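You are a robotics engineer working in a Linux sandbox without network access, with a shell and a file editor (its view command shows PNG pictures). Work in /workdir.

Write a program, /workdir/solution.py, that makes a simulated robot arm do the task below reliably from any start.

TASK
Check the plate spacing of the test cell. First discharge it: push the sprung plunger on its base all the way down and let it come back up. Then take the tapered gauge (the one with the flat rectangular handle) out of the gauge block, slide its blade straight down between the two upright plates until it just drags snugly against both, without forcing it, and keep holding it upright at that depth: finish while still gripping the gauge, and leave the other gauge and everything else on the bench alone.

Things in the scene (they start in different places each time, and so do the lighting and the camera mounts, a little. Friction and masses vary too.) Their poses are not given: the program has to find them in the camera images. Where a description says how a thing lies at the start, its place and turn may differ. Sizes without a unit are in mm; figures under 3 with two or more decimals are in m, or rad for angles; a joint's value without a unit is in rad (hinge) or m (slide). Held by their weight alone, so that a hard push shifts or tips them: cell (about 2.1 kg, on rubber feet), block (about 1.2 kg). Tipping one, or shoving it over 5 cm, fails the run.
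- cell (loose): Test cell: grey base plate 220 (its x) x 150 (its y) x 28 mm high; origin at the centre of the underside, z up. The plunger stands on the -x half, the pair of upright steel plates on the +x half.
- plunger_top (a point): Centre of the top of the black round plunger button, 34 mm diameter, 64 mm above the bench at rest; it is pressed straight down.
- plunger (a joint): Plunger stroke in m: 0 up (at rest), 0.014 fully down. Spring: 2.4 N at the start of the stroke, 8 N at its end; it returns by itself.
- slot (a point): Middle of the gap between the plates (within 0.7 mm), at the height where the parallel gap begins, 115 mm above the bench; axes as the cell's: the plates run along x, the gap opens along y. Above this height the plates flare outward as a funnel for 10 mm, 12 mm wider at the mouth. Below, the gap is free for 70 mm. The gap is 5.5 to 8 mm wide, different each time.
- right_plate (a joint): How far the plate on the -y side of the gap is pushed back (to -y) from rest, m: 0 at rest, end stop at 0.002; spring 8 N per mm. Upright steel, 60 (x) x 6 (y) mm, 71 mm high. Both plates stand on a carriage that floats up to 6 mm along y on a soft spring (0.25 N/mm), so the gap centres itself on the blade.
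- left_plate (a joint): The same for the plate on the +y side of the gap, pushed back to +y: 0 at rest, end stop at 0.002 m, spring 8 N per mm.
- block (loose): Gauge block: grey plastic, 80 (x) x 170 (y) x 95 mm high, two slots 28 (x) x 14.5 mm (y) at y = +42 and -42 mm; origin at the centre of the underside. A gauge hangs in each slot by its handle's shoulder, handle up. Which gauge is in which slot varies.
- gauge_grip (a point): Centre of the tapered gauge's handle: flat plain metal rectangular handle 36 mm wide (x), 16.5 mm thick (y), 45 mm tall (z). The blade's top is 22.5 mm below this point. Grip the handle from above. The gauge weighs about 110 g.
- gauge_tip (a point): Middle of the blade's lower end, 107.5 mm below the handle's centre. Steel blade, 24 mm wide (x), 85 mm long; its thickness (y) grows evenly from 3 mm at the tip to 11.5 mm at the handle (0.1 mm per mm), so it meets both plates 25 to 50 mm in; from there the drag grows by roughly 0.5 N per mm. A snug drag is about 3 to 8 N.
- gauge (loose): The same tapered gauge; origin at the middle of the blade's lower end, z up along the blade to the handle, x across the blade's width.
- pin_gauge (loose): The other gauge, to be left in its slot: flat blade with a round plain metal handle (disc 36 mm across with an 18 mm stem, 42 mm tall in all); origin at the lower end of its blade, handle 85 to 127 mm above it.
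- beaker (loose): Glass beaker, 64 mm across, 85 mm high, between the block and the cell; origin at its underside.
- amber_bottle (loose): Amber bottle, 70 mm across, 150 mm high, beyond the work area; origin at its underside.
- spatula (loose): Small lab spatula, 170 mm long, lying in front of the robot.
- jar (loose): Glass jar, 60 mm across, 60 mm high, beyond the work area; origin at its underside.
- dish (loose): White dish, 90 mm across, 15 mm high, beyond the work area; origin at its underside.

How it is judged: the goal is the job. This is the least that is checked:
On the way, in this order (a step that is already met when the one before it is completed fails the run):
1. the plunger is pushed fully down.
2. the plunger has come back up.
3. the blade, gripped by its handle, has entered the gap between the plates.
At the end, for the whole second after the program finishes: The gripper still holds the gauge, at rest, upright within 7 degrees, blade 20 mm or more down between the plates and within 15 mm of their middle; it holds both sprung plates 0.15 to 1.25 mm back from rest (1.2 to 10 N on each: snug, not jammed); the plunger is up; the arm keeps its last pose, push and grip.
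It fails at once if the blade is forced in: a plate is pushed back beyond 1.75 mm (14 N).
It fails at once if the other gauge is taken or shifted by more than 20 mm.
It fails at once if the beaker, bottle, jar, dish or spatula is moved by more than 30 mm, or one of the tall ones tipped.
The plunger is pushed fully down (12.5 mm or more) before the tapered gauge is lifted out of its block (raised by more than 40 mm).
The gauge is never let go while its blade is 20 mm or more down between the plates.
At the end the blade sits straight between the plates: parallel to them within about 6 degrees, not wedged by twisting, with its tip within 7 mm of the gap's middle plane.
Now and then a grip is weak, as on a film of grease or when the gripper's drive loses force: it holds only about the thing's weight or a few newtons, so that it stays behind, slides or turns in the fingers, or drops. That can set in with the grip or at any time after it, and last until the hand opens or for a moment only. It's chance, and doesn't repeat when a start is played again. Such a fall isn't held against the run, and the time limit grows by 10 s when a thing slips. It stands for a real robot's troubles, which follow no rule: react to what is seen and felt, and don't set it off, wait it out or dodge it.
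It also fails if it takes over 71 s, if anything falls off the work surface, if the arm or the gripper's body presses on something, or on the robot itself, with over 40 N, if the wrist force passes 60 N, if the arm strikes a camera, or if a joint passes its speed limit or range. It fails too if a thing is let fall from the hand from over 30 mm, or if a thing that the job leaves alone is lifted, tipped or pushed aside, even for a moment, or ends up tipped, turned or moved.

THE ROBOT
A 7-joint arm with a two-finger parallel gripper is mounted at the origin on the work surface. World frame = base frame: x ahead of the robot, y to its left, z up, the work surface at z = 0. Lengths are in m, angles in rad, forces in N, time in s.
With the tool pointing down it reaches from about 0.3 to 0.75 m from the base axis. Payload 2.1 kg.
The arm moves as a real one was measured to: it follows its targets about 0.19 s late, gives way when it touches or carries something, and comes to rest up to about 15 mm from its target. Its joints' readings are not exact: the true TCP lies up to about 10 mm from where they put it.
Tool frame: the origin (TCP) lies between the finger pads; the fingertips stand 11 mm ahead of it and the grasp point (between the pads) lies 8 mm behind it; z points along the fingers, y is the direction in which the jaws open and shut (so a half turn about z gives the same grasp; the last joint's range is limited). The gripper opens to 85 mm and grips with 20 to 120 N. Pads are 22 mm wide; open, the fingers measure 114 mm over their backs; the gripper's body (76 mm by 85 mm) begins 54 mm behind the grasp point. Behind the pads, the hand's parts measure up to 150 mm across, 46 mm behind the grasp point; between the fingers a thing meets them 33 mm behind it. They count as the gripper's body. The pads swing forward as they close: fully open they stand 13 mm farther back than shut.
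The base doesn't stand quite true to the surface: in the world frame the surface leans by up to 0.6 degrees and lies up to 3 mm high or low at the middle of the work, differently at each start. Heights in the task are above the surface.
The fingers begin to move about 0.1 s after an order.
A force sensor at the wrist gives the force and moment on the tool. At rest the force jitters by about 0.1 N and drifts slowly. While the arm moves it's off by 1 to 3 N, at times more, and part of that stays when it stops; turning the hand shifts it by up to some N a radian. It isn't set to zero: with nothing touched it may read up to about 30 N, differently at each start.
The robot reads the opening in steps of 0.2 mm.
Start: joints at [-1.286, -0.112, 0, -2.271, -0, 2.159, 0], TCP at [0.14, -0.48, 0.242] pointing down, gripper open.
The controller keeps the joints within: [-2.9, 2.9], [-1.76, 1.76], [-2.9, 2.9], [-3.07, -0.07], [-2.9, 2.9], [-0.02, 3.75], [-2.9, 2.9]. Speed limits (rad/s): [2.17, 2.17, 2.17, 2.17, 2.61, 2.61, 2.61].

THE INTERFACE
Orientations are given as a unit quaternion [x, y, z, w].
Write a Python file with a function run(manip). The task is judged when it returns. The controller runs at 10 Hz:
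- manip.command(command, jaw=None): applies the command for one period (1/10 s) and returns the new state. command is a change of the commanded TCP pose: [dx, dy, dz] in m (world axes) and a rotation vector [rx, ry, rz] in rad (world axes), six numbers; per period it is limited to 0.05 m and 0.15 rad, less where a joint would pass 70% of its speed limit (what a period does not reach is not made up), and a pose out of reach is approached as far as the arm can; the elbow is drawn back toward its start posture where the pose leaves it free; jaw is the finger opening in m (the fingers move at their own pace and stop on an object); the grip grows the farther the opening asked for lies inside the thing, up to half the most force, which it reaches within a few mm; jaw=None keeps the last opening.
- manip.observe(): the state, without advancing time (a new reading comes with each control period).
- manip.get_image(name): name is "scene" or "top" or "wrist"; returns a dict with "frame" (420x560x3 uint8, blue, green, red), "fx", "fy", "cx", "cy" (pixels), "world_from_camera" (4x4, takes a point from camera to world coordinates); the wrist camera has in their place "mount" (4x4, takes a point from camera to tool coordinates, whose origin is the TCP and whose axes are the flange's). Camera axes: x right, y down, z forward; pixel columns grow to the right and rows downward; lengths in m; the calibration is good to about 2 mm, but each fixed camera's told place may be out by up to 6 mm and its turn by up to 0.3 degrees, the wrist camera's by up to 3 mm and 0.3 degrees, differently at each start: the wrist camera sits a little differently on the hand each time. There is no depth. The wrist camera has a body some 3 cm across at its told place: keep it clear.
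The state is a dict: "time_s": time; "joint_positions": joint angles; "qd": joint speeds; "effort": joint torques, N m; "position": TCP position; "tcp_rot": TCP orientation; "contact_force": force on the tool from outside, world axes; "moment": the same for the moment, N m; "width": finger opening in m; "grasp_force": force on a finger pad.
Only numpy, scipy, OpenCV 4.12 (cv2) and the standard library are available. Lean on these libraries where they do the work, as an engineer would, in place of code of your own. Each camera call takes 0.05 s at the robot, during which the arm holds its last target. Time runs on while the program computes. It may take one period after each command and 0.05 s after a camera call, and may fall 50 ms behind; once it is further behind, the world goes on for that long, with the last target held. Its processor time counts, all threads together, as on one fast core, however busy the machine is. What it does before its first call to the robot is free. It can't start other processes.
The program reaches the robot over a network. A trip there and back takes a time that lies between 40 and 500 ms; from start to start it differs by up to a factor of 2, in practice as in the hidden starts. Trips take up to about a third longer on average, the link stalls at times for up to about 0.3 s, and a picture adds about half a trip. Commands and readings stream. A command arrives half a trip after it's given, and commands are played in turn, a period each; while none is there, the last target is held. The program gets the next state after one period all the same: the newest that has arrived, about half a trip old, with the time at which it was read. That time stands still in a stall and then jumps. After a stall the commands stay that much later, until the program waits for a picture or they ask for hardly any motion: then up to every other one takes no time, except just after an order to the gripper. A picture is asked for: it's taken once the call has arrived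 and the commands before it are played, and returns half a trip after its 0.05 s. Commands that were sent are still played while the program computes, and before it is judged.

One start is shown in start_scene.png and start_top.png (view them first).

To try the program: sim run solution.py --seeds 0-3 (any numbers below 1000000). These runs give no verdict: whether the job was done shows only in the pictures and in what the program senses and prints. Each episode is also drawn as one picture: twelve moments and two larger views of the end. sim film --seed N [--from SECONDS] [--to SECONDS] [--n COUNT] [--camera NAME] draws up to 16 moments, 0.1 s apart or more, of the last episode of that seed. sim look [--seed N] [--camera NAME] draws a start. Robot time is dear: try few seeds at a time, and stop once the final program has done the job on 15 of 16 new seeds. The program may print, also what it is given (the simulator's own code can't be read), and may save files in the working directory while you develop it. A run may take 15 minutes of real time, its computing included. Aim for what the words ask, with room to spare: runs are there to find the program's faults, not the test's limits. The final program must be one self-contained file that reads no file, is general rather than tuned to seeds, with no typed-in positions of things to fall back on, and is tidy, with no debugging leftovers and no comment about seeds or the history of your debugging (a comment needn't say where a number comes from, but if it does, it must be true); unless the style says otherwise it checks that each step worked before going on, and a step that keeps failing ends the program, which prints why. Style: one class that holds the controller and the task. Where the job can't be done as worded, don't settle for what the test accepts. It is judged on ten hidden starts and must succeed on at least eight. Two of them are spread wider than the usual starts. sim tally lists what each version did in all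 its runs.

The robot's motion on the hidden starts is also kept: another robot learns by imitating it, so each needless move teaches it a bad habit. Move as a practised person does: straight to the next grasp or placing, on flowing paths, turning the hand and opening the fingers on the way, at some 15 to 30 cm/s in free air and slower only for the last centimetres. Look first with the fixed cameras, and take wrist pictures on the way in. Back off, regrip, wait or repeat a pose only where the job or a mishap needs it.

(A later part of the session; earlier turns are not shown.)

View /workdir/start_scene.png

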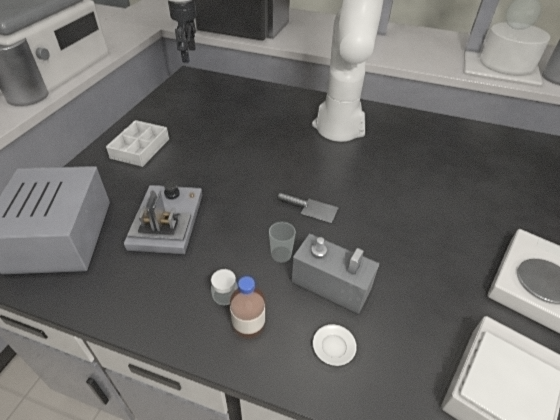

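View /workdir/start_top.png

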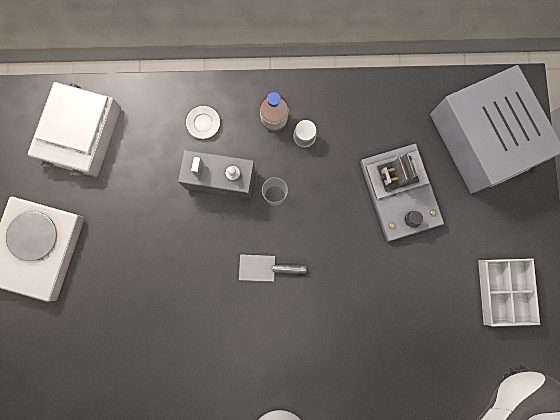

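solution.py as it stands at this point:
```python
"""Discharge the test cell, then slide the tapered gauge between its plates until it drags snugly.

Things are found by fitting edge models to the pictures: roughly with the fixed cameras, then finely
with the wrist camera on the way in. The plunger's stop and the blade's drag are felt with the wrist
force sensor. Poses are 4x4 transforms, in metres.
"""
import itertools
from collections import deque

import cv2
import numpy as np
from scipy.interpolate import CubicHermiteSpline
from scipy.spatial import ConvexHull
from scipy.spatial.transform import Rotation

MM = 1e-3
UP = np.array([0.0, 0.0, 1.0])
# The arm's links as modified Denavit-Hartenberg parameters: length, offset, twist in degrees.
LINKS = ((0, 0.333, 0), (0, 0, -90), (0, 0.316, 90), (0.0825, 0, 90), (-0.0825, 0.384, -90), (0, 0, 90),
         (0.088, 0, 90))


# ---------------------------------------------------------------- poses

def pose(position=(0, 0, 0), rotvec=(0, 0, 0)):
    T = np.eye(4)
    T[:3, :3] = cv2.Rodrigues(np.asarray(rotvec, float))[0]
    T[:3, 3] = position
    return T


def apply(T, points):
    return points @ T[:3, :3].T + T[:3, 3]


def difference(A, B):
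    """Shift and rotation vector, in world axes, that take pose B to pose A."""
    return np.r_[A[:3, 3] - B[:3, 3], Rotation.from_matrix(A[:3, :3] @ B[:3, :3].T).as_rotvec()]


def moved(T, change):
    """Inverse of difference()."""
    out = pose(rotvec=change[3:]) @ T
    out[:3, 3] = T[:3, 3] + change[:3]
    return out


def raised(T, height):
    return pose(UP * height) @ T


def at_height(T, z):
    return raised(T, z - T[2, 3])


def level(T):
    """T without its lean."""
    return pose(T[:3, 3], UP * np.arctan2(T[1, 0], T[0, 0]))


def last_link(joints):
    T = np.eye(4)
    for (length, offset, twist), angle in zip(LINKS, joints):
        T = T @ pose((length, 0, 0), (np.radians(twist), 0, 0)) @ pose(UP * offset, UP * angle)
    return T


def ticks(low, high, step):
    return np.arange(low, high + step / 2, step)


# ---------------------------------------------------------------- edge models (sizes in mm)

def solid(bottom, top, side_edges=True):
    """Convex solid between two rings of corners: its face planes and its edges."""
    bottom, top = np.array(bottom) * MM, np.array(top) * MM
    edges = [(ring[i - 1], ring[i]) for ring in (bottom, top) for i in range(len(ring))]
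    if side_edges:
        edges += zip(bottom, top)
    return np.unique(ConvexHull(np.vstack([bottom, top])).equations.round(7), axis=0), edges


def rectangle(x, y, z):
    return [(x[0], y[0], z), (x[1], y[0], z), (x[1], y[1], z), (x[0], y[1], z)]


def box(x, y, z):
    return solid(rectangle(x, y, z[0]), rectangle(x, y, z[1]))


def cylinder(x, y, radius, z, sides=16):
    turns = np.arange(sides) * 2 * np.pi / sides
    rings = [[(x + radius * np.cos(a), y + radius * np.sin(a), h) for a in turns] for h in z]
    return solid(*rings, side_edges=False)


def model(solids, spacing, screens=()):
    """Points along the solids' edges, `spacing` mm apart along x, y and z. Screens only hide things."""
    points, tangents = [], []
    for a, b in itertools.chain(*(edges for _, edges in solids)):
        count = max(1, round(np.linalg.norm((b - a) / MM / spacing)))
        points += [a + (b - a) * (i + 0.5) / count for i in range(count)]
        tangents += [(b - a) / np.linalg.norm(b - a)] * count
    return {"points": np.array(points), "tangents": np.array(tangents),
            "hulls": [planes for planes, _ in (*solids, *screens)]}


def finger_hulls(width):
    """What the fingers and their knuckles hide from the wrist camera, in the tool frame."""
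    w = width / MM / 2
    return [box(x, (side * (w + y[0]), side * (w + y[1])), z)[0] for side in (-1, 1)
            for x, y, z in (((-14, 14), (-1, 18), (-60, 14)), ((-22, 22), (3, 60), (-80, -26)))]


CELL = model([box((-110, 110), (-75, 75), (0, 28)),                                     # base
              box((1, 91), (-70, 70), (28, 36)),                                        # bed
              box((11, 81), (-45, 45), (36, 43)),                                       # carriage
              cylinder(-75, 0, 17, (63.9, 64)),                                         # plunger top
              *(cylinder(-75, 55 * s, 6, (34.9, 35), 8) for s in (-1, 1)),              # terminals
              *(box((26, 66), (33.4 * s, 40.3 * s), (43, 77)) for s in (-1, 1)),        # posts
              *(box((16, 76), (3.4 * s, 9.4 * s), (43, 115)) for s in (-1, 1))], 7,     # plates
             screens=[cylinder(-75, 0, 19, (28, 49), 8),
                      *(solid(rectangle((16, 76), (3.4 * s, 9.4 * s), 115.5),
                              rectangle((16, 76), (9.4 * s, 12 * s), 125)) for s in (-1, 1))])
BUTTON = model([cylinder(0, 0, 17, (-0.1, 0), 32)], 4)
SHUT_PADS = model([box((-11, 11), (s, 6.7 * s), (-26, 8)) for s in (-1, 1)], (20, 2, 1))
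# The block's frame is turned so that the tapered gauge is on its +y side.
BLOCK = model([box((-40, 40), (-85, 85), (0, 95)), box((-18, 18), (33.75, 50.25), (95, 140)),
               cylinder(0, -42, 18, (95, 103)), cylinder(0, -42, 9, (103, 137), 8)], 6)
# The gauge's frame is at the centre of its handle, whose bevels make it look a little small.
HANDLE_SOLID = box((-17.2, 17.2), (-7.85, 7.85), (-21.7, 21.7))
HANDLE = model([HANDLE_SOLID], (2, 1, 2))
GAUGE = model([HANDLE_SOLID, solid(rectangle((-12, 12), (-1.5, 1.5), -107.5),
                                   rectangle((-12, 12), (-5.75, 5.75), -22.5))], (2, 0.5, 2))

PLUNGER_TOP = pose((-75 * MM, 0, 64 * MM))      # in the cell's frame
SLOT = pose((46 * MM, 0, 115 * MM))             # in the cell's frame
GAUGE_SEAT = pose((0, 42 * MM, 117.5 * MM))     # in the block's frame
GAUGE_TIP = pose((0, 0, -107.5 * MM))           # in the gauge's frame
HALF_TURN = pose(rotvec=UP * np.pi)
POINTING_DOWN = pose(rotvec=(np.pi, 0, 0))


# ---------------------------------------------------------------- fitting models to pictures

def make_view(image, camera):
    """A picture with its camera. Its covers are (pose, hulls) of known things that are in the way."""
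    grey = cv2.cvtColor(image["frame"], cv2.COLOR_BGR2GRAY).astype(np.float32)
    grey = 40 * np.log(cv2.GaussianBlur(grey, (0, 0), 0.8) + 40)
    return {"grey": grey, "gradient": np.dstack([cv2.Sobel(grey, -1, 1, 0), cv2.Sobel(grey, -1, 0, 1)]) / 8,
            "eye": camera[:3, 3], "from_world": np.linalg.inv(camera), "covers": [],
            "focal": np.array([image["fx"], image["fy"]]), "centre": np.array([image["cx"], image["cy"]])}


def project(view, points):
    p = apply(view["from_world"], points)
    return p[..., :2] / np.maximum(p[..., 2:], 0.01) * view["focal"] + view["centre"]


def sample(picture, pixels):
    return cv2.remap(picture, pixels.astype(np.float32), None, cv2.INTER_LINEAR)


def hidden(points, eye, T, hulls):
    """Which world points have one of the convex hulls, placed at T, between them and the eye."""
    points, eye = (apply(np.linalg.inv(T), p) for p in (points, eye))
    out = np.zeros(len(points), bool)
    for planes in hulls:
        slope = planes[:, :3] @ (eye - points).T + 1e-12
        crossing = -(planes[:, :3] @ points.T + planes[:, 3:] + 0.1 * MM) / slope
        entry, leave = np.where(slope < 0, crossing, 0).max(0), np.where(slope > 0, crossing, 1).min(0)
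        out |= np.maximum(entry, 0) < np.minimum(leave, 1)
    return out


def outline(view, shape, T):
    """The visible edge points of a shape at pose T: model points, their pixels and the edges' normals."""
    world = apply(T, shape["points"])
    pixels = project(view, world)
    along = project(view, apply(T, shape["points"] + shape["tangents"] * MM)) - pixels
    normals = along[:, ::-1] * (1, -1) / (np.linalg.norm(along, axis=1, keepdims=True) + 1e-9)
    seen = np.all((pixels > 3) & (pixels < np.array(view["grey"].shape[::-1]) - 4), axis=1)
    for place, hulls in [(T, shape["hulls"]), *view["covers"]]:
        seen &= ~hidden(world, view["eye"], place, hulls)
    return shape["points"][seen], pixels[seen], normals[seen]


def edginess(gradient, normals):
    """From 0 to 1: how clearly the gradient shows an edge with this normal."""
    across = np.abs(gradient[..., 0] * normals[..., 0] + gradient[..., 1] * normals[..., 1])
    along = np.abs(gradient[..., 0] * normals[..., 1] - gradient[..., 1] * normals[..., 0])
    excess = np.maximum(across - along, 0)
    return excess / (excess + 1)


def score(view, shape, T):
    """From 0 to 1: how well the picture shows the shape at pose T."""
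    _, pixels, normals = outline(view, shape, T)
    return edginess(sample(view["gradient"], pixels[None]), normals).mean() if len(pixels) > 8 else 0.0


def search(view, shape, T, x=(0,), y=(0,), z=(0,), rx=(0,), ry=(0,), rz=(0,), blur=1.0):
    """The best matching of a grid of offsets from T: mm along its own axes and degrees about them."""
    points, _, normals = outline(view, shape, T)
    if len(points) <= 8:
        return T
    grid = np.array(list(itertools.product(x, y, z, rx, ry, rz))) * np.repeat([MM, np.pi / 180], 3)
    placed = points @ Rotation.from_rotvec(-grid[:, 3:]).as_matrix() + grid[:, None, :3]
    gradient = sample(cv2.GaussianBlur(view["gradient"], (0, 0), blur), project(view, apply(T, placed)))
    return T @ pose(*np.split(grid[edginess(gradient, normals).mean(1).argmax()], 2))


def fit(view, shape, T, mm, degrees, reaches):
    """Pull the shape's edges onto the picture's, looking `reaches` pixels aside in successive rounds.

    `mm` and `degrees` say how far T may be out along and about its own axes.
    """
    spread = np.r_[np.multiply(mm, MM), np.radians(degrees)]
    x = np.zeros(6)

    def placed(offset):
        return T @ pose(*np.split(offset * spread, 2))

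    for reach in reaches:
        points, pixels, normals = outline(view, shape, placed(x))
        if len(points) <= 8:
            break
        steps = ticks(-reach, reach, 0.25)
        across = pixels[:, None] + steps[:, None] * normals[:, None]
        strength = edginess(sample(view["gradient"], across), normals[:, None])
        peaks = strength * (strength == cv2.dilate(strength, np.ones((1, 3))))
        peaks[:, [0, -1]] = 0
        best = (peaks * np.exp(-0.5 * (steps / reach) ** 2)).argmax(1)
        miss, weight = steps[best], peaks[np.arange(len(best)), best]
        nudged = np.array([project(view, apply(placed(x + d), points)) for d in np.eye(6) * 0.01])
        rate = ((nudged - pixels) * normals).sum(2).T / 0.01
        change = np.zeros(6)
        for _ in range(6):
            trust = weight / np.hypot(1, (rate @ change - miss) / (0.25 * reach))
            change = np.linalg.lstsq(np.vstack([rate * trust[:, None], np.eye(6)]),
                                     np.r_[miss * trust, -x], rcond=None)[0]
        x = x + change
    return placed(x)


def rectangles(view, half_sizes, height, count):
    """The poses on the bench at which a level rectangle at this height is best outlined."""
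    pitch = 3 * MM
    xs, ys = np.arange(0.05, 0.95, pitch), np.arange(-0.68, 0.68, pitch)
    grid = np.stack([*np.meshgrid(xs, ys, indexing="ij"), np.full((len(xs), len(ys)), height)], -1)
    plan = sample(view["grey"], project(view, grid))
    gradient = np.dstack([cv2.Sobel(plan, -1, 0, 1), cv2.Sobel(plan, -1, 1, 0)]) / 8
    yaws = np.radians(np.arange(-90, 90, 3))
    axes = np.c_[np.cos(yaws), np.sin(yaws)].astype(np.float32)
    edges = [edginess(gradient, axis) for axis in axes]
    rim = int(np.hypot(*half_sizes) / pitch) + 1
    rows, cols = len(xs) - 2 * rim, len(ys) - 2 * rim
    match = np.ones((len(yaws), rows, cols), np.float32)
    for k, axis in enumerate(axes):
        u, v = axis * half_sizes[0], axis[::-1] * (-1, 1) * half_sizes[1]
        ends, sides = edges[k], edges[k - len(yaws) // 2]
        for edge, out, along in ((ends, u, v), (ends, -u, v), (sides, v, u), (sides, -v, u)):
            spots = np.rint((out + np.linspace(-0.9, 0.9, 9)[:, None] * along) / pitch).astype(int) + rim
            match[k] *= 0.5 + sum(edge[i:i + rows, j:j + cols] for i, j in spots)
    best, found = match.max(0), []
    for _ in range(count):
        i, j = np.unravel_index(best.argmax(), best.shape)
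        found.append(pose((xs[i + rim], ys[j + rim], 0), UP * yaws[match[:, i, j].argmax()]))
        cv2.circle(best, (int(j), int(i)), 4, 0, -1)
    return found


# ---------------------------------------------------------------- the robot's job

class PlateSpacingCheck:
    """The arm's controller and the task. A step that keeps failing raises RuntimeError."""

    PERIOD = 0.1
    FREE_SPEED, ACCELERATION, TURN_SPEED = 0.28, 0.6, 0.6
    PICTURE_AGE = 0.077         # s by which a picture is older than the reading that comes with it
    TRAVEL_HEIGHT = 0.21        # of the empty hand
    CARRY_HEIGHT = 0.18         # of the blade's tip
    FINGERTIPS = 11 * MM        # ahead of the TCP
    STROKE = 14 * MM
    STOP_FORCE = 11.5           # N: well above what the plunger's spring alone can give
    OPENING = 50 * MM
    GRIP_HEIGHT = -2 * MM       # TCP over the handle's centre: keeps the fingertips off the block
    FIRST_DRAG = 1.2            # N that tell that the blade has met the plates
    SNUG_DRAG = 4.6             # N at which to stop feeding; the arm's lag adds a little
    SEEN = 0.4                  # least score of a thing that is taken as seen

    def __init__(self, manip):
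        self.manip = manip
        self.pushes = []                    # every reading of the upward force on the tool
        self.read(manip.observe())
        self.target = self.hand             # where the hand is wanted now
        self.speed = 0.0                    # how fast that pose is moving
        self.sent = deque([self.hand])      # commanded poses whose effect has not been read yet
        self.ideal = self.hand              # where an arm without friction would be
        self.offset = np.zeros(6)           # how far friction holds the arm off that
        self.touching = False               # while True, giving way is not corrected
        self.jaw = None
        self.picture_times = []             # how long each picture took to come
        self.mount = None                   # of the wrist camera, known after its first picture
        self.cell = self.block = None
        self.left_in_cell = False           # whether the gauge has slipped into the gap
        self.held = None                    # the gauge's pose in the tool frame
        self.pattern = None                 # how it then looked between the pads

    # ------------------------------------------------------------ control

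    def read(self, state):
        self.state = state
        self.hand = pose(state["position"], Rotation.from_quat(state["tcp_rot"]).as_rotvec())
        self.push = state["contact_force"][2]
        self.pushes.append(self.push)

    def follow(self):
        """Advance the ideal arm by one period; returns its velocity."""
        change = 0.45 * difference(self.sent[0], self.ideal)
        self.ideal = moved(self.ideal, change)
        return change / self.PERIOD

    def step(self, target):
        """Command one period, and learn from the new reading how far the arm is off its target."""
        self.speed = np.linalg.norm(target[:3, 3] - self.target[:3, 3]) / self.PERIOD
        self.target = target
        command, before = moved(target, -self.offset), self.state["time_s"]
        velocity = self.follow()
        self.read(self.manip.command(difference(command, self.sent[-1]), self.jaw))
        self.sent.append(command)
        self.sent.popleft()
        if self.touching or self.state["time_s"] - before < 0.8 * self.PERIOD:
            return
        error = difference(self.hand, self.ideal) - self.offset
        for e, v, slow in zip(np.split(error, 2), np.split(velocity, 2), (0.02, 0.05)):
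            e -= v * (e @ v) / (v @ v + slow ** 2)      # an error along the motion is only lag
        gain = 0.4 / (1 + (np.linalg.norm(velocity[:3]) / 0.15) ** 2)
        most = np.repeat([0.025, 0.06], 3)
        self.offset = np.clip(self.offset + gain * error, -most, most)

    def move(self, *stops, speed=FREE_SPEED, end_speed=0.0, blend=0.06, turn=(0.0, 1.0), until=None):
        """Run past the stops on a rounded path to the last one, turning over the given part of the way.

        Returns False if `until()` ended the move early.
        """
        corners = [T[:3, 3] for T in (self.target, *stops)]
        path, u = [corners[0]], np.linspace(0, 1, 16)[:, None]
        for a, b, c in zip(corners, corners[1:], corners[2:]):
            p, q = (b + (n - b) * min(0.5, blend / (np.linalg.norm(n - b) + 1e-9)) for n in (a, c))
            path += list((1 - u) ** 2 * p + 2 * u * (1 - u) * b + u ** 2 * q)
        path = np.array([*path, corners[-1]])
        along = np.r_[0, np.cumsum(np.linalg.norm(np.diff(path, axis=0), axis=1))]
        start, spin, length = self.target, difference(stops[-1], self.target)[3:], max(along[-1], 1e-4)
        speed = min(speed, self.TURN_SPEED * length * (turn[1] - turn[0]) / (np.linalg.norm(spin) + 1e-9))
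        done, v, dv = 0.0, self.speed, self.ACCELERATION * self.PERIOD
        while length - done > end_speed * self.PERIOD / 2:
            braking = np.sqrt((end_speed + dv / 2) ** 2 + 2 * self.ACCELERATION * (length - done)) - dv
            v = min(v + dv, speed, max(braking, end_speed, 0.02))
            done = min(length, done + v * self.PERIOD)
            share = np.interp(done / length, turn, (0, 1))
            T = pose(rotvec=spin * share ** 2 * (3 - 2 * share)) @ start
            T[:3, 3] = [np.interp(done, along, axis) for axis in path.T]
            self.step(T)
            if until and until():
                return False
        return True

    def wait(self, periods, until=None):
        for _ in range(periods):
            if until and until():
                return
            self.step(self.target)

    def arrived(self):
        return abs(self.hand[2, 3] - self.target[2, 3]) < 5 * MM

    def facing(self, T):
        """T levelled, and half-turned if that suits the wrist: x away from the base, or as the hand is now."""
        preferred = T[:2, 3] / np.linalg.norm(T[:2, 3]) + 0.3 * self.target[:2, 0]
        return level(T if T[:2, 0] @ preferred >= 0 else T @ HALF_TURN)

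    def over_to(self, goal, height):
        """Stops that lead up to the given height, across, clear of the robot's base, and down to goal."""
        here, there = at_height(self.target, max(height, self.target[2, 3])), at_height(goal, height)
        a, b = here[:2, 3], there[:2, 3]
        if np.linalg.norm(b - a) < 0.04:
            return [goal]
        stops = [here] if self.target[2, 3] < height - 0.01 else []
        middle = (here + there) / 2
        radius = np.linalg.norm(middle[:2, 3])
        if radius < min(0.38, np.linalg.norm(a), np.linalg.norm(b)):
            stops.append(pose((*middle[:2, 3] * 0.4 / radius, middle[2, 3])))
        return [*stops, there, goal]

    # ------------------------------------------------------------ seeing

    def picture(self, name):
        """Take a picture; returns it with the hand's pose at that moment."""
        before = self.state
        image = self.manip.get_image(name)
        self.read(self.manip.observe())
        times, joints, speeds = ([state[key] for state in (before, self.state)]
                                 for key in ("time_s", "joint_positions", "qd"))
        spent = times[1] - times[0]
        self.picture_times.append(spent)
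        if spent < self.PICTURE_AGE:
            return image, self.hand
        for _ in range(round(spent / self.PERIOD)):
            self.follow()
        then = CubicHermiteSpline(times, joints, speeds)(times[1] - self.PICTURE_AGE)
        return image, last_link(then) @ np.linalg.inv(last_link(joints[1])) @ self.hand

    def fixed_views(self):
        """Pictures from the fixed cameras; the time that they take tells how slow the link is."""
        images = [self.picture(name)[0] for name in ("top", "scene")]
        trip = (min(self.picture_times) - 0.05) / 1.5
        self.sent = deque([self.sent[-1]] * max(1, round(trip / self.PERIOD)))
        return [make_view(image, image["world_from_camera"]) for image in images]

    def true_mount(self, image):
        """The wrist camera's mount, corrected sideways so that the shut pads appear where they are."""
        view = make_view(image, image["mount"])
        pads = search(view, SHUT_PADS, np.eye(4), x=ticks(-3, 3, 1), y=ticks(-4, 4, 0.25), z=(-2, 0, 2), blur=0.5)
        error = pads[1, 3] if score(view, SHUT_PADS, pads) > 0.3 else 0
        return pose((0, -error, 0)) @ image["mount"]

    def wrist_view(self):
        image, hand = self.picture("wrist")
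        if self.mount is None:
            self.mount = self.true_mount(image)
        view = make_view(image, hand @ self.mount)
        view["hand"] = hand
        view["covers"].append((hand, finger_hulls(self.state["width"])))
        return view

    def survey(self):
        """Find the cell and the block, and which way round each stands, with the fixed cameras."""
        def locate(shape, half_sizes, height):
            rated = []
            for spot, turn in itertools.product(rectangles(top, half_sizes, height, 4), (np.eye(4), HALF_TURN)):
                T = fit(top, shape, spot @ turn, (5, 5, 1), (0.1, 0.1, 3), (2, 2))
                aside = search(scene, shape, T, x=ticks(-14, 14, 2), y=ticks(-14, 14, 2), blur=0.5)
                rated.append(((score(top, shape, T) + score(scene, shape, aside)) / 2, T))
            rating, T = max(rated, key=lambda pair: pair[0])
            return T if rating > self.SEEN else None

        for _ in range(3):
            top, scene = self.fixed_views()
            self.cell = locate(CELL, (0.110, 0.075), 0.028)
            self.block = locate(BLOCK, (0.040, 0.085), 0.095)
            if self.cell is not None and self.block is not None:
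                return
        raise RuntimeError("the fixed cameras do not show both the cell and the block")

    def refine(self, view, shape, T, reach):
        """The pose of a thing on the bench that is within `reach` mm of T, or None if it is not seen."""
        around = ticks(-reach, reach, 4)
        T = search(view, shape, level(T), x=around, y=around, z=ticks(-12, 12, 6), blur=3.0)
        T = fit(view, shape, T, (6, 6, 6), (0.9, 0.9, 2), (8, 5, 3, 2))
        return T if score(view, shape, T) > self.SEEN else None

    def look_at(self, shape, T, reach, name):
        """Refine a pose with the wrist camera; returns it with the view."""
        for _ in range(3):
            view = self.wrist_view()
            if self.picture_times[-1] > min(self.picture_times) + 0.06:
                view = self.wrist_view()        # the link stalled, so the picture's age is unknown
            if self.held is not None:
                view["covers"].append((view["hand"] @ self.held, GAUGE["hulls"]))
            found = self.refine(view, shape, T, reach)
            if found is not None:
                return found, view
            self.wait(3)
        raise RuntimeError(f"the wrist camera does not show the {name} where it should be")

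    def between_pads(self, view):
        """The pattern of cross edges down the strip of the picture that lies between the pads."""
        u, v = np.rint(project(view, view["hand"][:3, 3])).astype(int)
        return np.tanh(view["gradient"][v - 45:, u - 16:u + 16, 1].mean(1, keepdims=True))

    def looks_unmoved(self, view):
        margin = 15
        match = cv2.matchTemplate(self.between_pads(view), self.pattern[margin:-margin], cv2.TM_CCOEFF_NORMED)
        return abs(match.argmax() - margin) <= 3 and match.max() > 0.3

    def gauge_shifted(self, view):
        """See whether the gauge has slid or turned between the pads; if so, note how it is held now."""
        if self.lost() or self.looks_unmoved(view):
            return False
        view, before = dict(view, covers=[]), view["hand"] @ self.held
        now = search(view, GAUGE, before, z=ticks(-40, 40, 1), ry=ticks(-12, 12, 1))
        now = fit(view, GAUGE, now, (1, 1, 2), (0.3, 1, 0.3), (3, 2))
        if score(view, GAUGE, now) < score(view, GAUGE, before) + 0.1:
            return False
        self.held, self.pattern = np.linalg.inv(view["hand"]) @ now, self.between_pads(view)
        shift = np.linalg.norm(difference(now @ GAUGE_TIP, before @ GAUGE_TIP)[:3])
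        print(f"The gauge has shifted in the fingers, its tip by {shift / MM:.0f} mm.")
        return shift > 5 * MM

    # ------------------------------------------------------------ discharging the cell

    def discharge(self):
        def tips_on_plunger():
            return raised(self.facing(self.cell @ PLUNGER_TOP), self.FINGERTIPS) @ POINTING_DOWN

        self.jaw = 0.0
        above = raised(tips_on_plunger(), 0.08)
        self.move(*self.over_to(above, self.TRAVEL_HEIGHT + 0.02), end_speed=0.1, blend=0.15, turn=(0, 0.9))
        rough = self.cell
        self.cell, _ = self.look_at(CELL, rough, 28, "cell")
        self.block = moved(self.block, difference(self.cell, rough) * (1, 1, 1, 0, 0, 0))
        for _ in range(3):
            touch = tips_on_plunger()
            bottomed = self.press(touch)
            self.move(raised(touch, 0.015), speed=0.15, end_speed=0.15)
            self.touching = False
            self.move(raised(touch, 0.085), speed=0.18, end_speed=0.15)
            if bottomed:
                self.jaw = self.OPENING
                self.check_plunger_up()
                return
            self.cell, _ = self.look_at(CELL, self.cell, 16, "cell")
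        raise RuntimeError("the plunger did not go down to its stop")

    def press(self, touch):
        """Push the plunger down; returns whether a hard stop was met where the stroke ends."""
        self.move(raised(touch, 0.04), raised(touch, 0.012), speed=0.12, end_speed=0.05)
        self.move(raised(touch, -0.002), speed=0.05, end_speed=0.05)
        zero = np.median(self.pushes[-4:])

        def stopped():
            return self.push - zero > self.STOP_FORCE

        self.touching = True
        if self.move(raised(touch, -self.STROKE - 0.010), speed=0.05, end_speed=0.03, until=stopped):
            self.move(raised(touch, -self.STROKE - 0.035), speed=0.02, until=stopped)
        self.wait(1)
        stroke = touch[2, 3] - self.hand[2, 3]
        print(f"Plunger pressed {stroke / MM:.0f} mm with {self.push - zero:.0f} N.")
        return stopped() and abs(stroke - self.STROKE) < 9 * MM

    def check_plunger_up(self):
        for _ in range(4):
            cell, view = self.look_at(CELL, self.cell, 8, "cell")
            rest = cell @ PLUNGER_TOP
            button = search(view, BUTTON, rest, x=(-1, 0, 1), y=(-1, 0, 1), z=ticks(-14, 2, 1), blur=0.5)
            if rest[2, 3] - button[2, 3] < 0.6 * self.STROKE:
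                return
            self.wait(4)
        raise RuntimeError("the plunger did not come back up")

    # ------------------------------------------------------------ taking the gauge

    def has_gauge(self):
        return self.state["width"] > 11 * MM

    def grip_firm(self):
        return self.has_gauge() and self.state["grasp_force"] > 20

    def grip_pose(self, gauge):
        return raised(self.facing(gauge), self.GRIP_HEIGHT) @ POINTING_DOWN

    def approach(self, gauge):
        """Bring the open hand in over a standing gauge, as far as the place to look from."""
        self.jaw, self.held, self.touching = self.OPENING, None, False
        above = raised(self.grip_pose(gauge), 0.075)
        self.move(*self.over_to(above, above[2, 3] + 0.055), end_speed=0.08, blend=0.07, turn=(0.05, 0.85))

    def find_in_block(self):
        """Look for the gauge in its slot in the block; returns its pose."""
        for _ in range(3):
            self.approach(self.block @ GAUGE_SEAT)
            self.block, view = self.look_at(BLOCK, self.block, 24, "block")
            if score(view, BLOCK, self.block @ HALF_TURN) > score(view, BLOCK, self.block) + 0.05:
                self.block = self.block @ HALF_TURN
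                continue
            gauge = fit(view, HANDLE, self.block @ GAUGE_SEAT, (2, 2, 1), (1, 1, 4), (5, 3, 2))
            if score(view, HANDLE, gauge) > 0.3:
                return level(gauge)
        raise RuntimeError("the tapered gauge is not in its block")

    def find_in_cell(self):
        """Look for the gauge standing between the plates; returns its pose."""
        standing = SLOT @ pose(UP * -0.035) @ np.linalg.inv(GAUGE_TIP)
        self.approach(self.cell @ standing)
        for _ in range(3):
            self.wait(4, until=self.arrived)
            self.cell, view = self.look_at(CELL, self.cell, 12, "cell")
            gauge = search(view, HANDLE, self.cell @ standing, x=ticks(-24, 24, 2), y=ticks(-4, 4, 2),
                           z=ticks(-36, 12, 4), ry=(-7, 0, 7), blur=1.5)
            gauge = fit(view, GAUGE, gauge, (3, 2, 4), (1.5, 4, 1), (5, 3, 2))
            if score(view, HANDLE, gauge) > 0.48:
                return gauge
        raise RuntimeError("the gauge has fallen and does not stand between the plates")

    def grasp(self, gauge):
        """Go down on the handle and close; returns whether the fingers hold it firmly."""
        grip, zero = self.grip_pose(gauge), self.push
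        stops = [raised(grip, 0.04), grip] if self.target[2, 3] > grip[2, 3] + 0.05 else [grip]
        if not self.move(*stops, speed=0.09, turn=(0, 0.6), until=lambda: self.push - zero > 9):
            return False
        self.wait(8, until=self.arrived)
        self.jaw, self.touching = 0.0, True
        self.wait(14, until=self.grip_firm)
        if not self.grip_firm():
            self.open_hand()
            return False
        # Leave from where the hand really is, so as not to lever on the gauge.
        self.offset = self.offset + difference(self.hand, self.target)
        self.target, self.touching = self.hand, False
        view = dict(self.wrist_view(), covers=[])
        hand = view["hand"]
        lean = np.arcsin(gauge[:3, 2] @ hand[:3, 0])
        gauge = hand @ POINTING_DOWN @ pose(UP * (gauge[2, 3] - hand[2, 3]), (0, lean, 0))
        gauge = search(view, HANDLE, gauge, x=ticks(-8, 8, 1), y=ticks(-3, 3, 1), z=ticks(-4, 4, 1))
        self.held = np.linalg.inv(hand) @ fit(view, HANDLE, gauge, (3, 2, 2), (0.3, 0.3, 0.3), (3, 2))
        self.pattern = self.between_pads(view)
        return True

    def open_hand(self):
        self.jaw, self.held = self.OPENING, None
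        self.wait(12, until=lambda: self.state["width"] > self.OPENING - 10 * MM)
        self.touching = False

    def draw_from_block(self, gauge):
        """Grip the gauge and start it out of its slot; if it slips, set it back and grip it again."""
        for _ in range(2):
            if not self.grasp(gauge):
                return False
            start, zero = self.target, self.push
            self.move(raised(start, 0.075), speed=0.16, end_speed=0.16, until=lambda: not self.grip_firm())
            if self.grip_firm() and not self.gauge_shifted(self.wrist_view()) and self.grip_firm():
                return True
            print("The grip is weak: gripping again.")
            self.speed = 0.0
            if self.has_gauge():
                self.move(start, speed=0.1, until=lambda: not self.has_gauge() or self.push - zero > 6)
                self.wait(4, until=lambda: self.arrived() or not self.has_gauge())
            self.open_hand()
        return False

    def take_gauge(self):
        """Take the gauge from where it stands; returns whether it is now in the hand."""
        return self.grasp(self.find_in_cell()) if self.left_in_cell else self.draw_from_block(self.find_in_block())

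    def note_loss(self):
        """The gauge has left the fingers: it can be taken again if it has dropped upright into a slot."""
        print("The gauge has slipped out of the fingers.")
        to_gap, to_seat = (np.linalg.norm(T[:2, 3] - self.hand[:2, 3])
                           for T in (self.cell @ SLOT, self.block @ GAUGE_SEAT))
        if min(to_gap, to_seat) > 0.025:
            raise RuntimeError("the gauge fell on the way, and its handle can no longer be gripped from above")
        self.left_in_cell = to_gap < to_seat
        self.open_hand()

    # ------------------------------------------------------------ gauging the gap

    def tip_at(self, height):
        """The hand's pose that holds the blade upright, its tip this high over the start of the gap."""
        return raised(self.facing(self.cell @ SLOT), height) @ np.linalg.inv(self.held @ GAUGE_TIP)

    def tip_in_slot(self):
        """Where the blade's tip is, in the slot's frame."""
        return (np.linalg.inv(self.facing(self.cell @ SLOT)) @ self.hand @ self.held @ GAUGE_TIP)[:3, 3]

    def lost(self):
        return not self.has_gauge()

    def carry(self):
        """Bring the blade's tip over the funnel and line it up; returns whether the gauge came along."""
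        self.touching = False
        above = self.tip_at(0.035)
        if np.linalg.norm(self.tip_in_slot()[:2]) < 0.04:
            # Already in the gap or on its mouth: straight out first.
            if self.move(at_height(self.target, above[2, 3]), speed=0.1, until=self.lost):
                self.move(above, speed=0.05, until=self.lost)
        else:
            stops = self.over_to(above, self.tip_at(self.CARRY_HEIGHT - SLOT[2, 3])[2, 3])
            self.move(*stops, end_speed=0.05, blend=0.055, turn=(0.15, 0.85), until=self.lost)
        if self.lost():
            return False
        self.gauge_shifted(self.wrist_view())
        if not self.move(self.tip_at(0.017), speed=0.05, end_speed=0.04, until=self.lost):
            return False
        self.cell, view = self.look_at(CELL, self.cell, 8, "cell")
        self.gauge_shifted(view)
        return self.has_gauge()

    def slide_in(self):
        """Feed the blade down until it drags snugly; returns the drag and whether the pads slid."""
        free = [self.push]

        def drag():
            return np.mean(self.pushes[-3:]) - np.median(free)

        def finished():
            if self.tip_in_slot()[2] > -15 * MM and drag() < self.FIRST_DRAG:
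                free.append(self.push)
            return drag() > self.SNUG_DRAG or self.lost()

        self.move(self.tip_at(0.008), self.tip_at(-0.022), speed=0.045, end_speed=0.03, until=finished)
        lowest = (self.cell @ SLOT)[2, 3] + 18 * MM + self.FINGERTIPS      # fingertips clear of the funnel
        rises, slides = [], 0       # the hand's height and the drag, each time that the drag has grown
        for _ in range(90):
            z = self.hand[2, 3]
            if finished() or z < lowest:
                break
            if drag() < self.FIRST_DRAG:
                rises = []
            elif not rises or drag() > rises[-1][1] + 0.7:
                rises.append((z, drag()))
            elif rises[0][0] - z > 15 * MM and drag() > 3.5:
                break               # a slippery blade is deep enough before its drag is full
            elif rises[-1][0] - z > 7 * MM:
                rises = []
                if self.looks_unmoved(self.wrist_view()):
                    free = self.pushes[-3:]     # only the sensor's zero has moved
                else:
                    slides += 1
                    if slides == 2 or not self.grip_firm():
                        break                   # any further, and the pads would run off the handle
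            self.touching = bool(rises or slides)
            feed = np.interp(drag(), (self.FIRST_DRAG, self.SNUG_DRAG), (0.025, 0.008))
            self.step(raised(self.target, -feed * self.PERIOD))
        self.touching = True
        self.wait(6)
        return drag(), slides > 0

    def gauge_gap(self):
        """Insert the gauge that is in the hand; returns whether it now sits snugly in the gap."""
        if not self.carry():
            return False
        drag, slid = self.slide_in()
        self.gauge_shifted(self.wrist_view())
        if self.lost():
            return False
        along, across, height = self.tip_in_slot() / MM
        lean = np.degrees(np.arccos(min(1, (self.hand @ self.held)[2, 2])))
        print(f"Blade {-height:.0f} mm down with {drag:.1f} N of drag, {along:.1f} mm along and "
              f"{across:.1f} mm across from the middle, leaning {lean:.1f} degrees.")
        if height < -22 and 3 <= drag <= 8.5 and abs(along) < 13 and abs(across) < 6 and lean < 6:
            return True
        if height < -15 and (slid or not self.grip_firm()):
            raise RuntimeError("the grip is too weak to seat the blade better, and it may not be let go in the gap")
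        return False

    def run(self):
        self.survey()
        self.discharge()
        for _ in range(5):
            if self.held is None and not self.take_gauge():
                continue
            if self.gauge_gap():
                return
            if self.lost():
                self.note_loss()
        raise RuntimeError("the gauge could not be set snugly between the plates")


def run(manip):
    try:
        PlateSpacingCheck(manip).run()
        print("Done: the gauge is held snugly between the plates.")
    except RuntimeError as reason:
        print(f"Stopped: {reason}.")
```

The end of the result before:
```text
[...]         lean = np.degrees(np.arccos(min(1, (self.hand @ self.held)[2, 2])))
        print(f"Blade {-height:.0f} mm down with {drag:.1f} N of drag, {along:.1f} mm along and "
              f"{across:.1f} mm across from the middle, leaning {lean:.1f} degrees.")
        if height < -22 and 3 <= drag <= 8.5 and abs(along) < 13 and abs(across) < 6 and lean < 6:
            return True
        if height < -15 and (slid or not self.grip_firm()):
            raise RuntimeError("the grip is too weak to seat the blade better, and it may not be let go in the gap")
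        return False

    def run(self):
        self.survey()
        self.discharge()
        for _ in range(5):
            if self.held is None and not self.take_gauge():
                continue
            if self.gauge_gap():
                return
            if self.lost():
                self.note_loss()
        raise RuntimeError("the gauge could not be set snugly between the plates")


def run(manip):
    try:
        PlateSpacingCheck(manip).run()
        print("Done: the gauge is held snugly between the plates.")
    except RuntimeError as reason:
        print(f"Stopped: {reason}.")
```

```bash
cd /workdir; python3 - <<'E'
s=open('solution.py').read()
def rep(a,b,n=1):
    global s
    assert s.count(a)==n,(a,s.count(a))
    s=s.replace(a,b)
rep("TRAVEL_HEIGHT = 0.21 ","TRAVEL_HEIGHT = 0.23 ")
rep("self.TRAVEL_HEIGHT + 0.02","self.TRAVEL_HEIGHT")
rep('''    def grasp(self, gauge):
        """Go down on the handle and close; returns whether the fingers hold it firmly."""
''','''    def lower_onto(self, gauge):
        """Bring the open fingers down around the handle; returns whether the way was free."""
''')
rep('''        self.wait(8, until=self.arrived)
        self.jaw, self.touching = 0.0, True
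        self.wait(14, until=self.grip_firm)
        if not self.grip_firm():
            self.open_hand()
            return False
''','''        self.wait(8, until=self.arrived)
        return True

    def close_on(self, gauge):
        """Close the fingers and see how the handle sits in them; returns whether the grip is firm."""
        self.jaw, self.touching = 0.0, True
        self.wait(14, until=lambda: self.state["width"] < 18 * MM)
        self.wait(4, until=self.grip_firm)
        if not self.grip_firm():
            return False
''')
a=s.index('    def draw_from_block'); b=s.index('    def note_loss')
s=s[:a]+'''    def draw_from_block(self):
        """Start the gauge out of its slot; if it slips, set it back. Returns whether it came along."""
        start, zero = self.target, self.push
        self.move(raised(start, 0.075), speed=0.16, end_speed=0.16, until=lambda: not self.grip_firm())
        if self.grip_firm() and not self.gauge_shifted(self.wrist_view()) and self.grip_firm():
            return True
        self.speed = 0.0
        if not self.lost():
            self.move(start, speed=0.1, until=lambda: self.lost() or self.push - zero > 6)
            self.wait(6, until=lambda: self.lost() or self.arrived())
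        return False

    def take_gauge(self):
        """Take the gauge from where it stands; returns whether it is now in the hand."""
        gauge = self.find_in_cell() if self.left_in_cell else self.find_in_block()
        for _ in range(2):
            if not self.lower_onto(gauge):
                print("The fingers met something on the way down to the handle.")
                break
            if self.close_on(gauge) and (self.left_in_cell or self.draw_from_block()):
                return True
            print("The grip did not hold: opening to grip again.")
            self.open_hand()
        return False

'''+s[b:]
rep('''    def lost(self):
        return not self.has_gauge()

''','')
rep('''    def has_gauge(self):
        return self.state["width"] > 11 * MM
''','''    def lost(self):
        """Whether the closed fingers have nothing between them."""
        return self.state["width"] < 11 * MM
''')
rep("return self.has_gauge() and self","return not self.lost() and self")
rep("return self.has_gauge()","return not self.lost()")
open('solution.py','w').write(s)
E
grep -n has_gauge solution.py; python3 -m pyflakes solution.py 2>/dev/null; sim run solution.py --seeds 100-103
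```

```text
seed 100: ran (17.82 s, 0.4 s of it while the program computed)
  peaks (forces smoothed over 0.04 s; joint_speed as a share of its limit): {'wrist_N': 16.74, 'joint_speed': 0.25}
  printed:
    Plunger pressed 11 mm with 16 N.
    Blade 58 mm down with 6.2 N of drag, 2.4 mm along and 0.6 mm across from the middle, leaning 0.5 degrees.
    Done: the gauge is held snugly between the plates.
seed 101: ran (19.37 s, 0.42 s of it while the program computed)
  peaks (forces smoothed over 0.04 s; joint_speed as a share of its limit): {'wrist_N': 16.51, 'joint_speed': 0.31}
  printed:
    Plunger pressed 13 mm with 16 N.
    Blade 46 mm down with 5.7 N of drag, 1.9 mm along and 0.8 mm across from the middle, leaning 0.4 degrees.
    Done: the gauge is held snugly between the plates.
seed 102: ran (17.18 s, 0.38 s of it while the program computed)
  peaks (forces smoothed over 0.04 s; joint_speed as a share of its limit): {'wrist_N': 18.93, 'joint_speed': 0.27}
  printed:
    Plunger pressed 9 mm with 16 N.
    Blade 42 mm down with 5.8 N of drag, 2.4 mm along and 2.2 mm across from the middle, leaning 0.8 degrees.
    Done: the gauge is held snugly between the plates.
seed 103: ran (18.35 s, 0.41 s of it while the program computed)
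  peaks (forces smoothed over 0.04 s; joint_speed as a share of its limit): {'wrist_N': 18.46, 'joint_speed': 0.35}
  printed:
    Plunger pressed 11 mm with 16 N.
    Blade 38 mm down with 6.5 N of drag, 1.7 mm along and -0.1 mm across from the middle, leaning 0.4 degrees.
    Done: the gauge is held snugly between the plates.
seed 100 drawn, picture: /workdir/pics/film_51_100.png
seed 101 drawn, picture: /workdir/pics/film_51_101.png
seed 102 drawn, picture: /workdir/pics/film_51_102.png
seed 103 drawn, picture: /workdir/pics/film_51_103.png
4 run
```

View /workdir/pics/film_51_102.png

```bash
cd /workdir; sim film --seed 102 --from 3.0 --to 6.0 --n 12 --camera wrist
```

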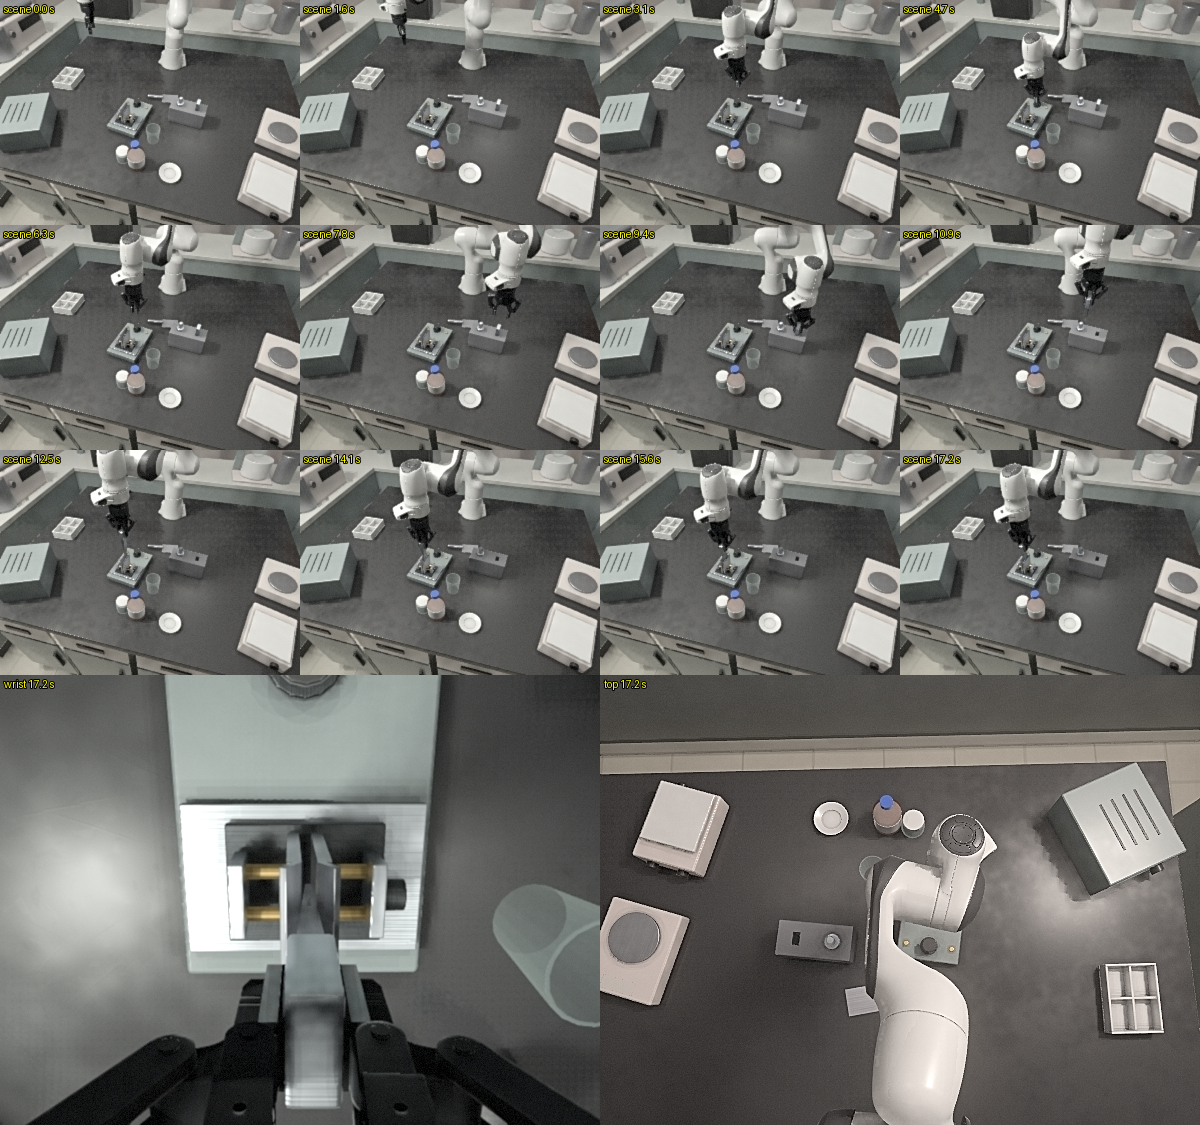

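```text
picture: /workdir/pics/part_0_102.png
```

View /workdir/pics/part_0_102.png

```bash
cd /workdir; python3 -c "
import pickle,numpy as np
for sd in (6,8,15,13,17):
    S=[s[2] for s in pickle.load(open(f'data/r{sd}.pkl','rb'))['steps']]
    k=int(np.argmin([s['position'][2] for s in S])); f0=S[k-14]['contact_force'][2]
    print(sd,[(round(float(s['position'][2]-S[k]['position'][2])*1e3,1),round(float(s['contact_force'][2]-f0),1),round(s['grasp_force'],1)) for s in S[k-11:k+2]])
"
```

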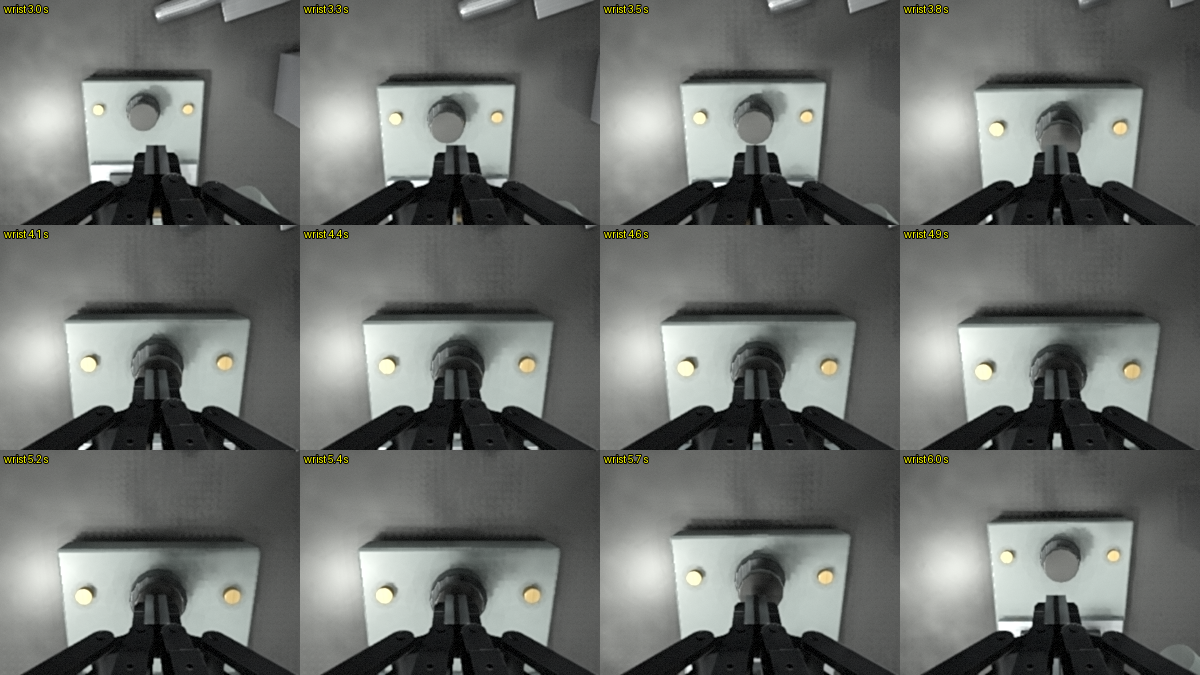

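```text
6 [(19.2, 0.9, 0.0), (15.8, 1.3, 0.0), (12.4, 4.0, 1.4), (9.8, 5.2, 1.9), (7.2, 6.0, 2.4), (4.3, 7.0, 3.0), (2.3, 7.7, 3.4), (0.8, 8.1, 3.7), (0.2, 12.2, 5.3), (0.1, 14.6, 6.7), (0.0, 16.9, 7.9), (0.0, 17.7, 8.1), (0.1, 15.2, 6.9)]
8 [(31.8, 0.3, 0.0), (24.3, -0.4, 0.0), (19.1, 1.0, 0.0), (15.0, 1.0, 0.0), (11.5, 3.9, 1.6), (8.9, 4.9, 2.1), (6.2, 5.9, 2.6), (3.3, 7.0, 3.2), (0.8, 7.8, 3.7), (0.1, 14.7, 7.2), (0.0, 15.5, 7.5), (0.0, 16.8, 8.0), (0.1, 14.5, 6.8)]
15 [(30.3, -0.7, 0.0), (23.1, -0.4, 0.0), (18.5, -0.2, 0.0), (14.9, -0.1, 0.0), (11.9, 2.6, 1.5), (9.5, 4.3, 2.0), (6.8, 5.0, 2.5), (3.7, 6.1, 3.1), (0.5, 7.5, 3.7), (0.1, 15.0, 7.5), (0.0, 17.5, 8.5), (0.0, 17.7, 8.8), (0.1, 14.8, 7.4)]
13 [(21.6, -0.1, 0.0), (17.8, 0.4, 0.0), (14.6, 0.2, 0.0), (11.5, 3.6, 1.5), (9.2, 4.2, 2.0), (6.8, 4.9, 2.5), (3.7, 6.4, 3.1), (1.7, 7.5, 3.5), (0.5, 7.8, 3.7), (0.0, 14.0, 7.0), (0.0, 15.0, 7.3), (0.0, 15.2, 7.4), (0.1, 12.3, 5.9)]
17 [(19.9, -0.6, 0.0), (16.3, 0.7, 0.0), (12.7, 3.1, 1.3), (10.0, 4.6, 1.9), (7.7, 5.2, 2.3), (4.8, 6.0, 2.9), (2.8, 6.8, 3.3), (1.6, 7.4, 3.5), (0.6, 8.2, 3.7), (0.1, 13.8, 6.8), (0.0, 15.7, 7.5), (0.0, 16.1, 7.8), (0.1, 13.7, 6.5)]
```

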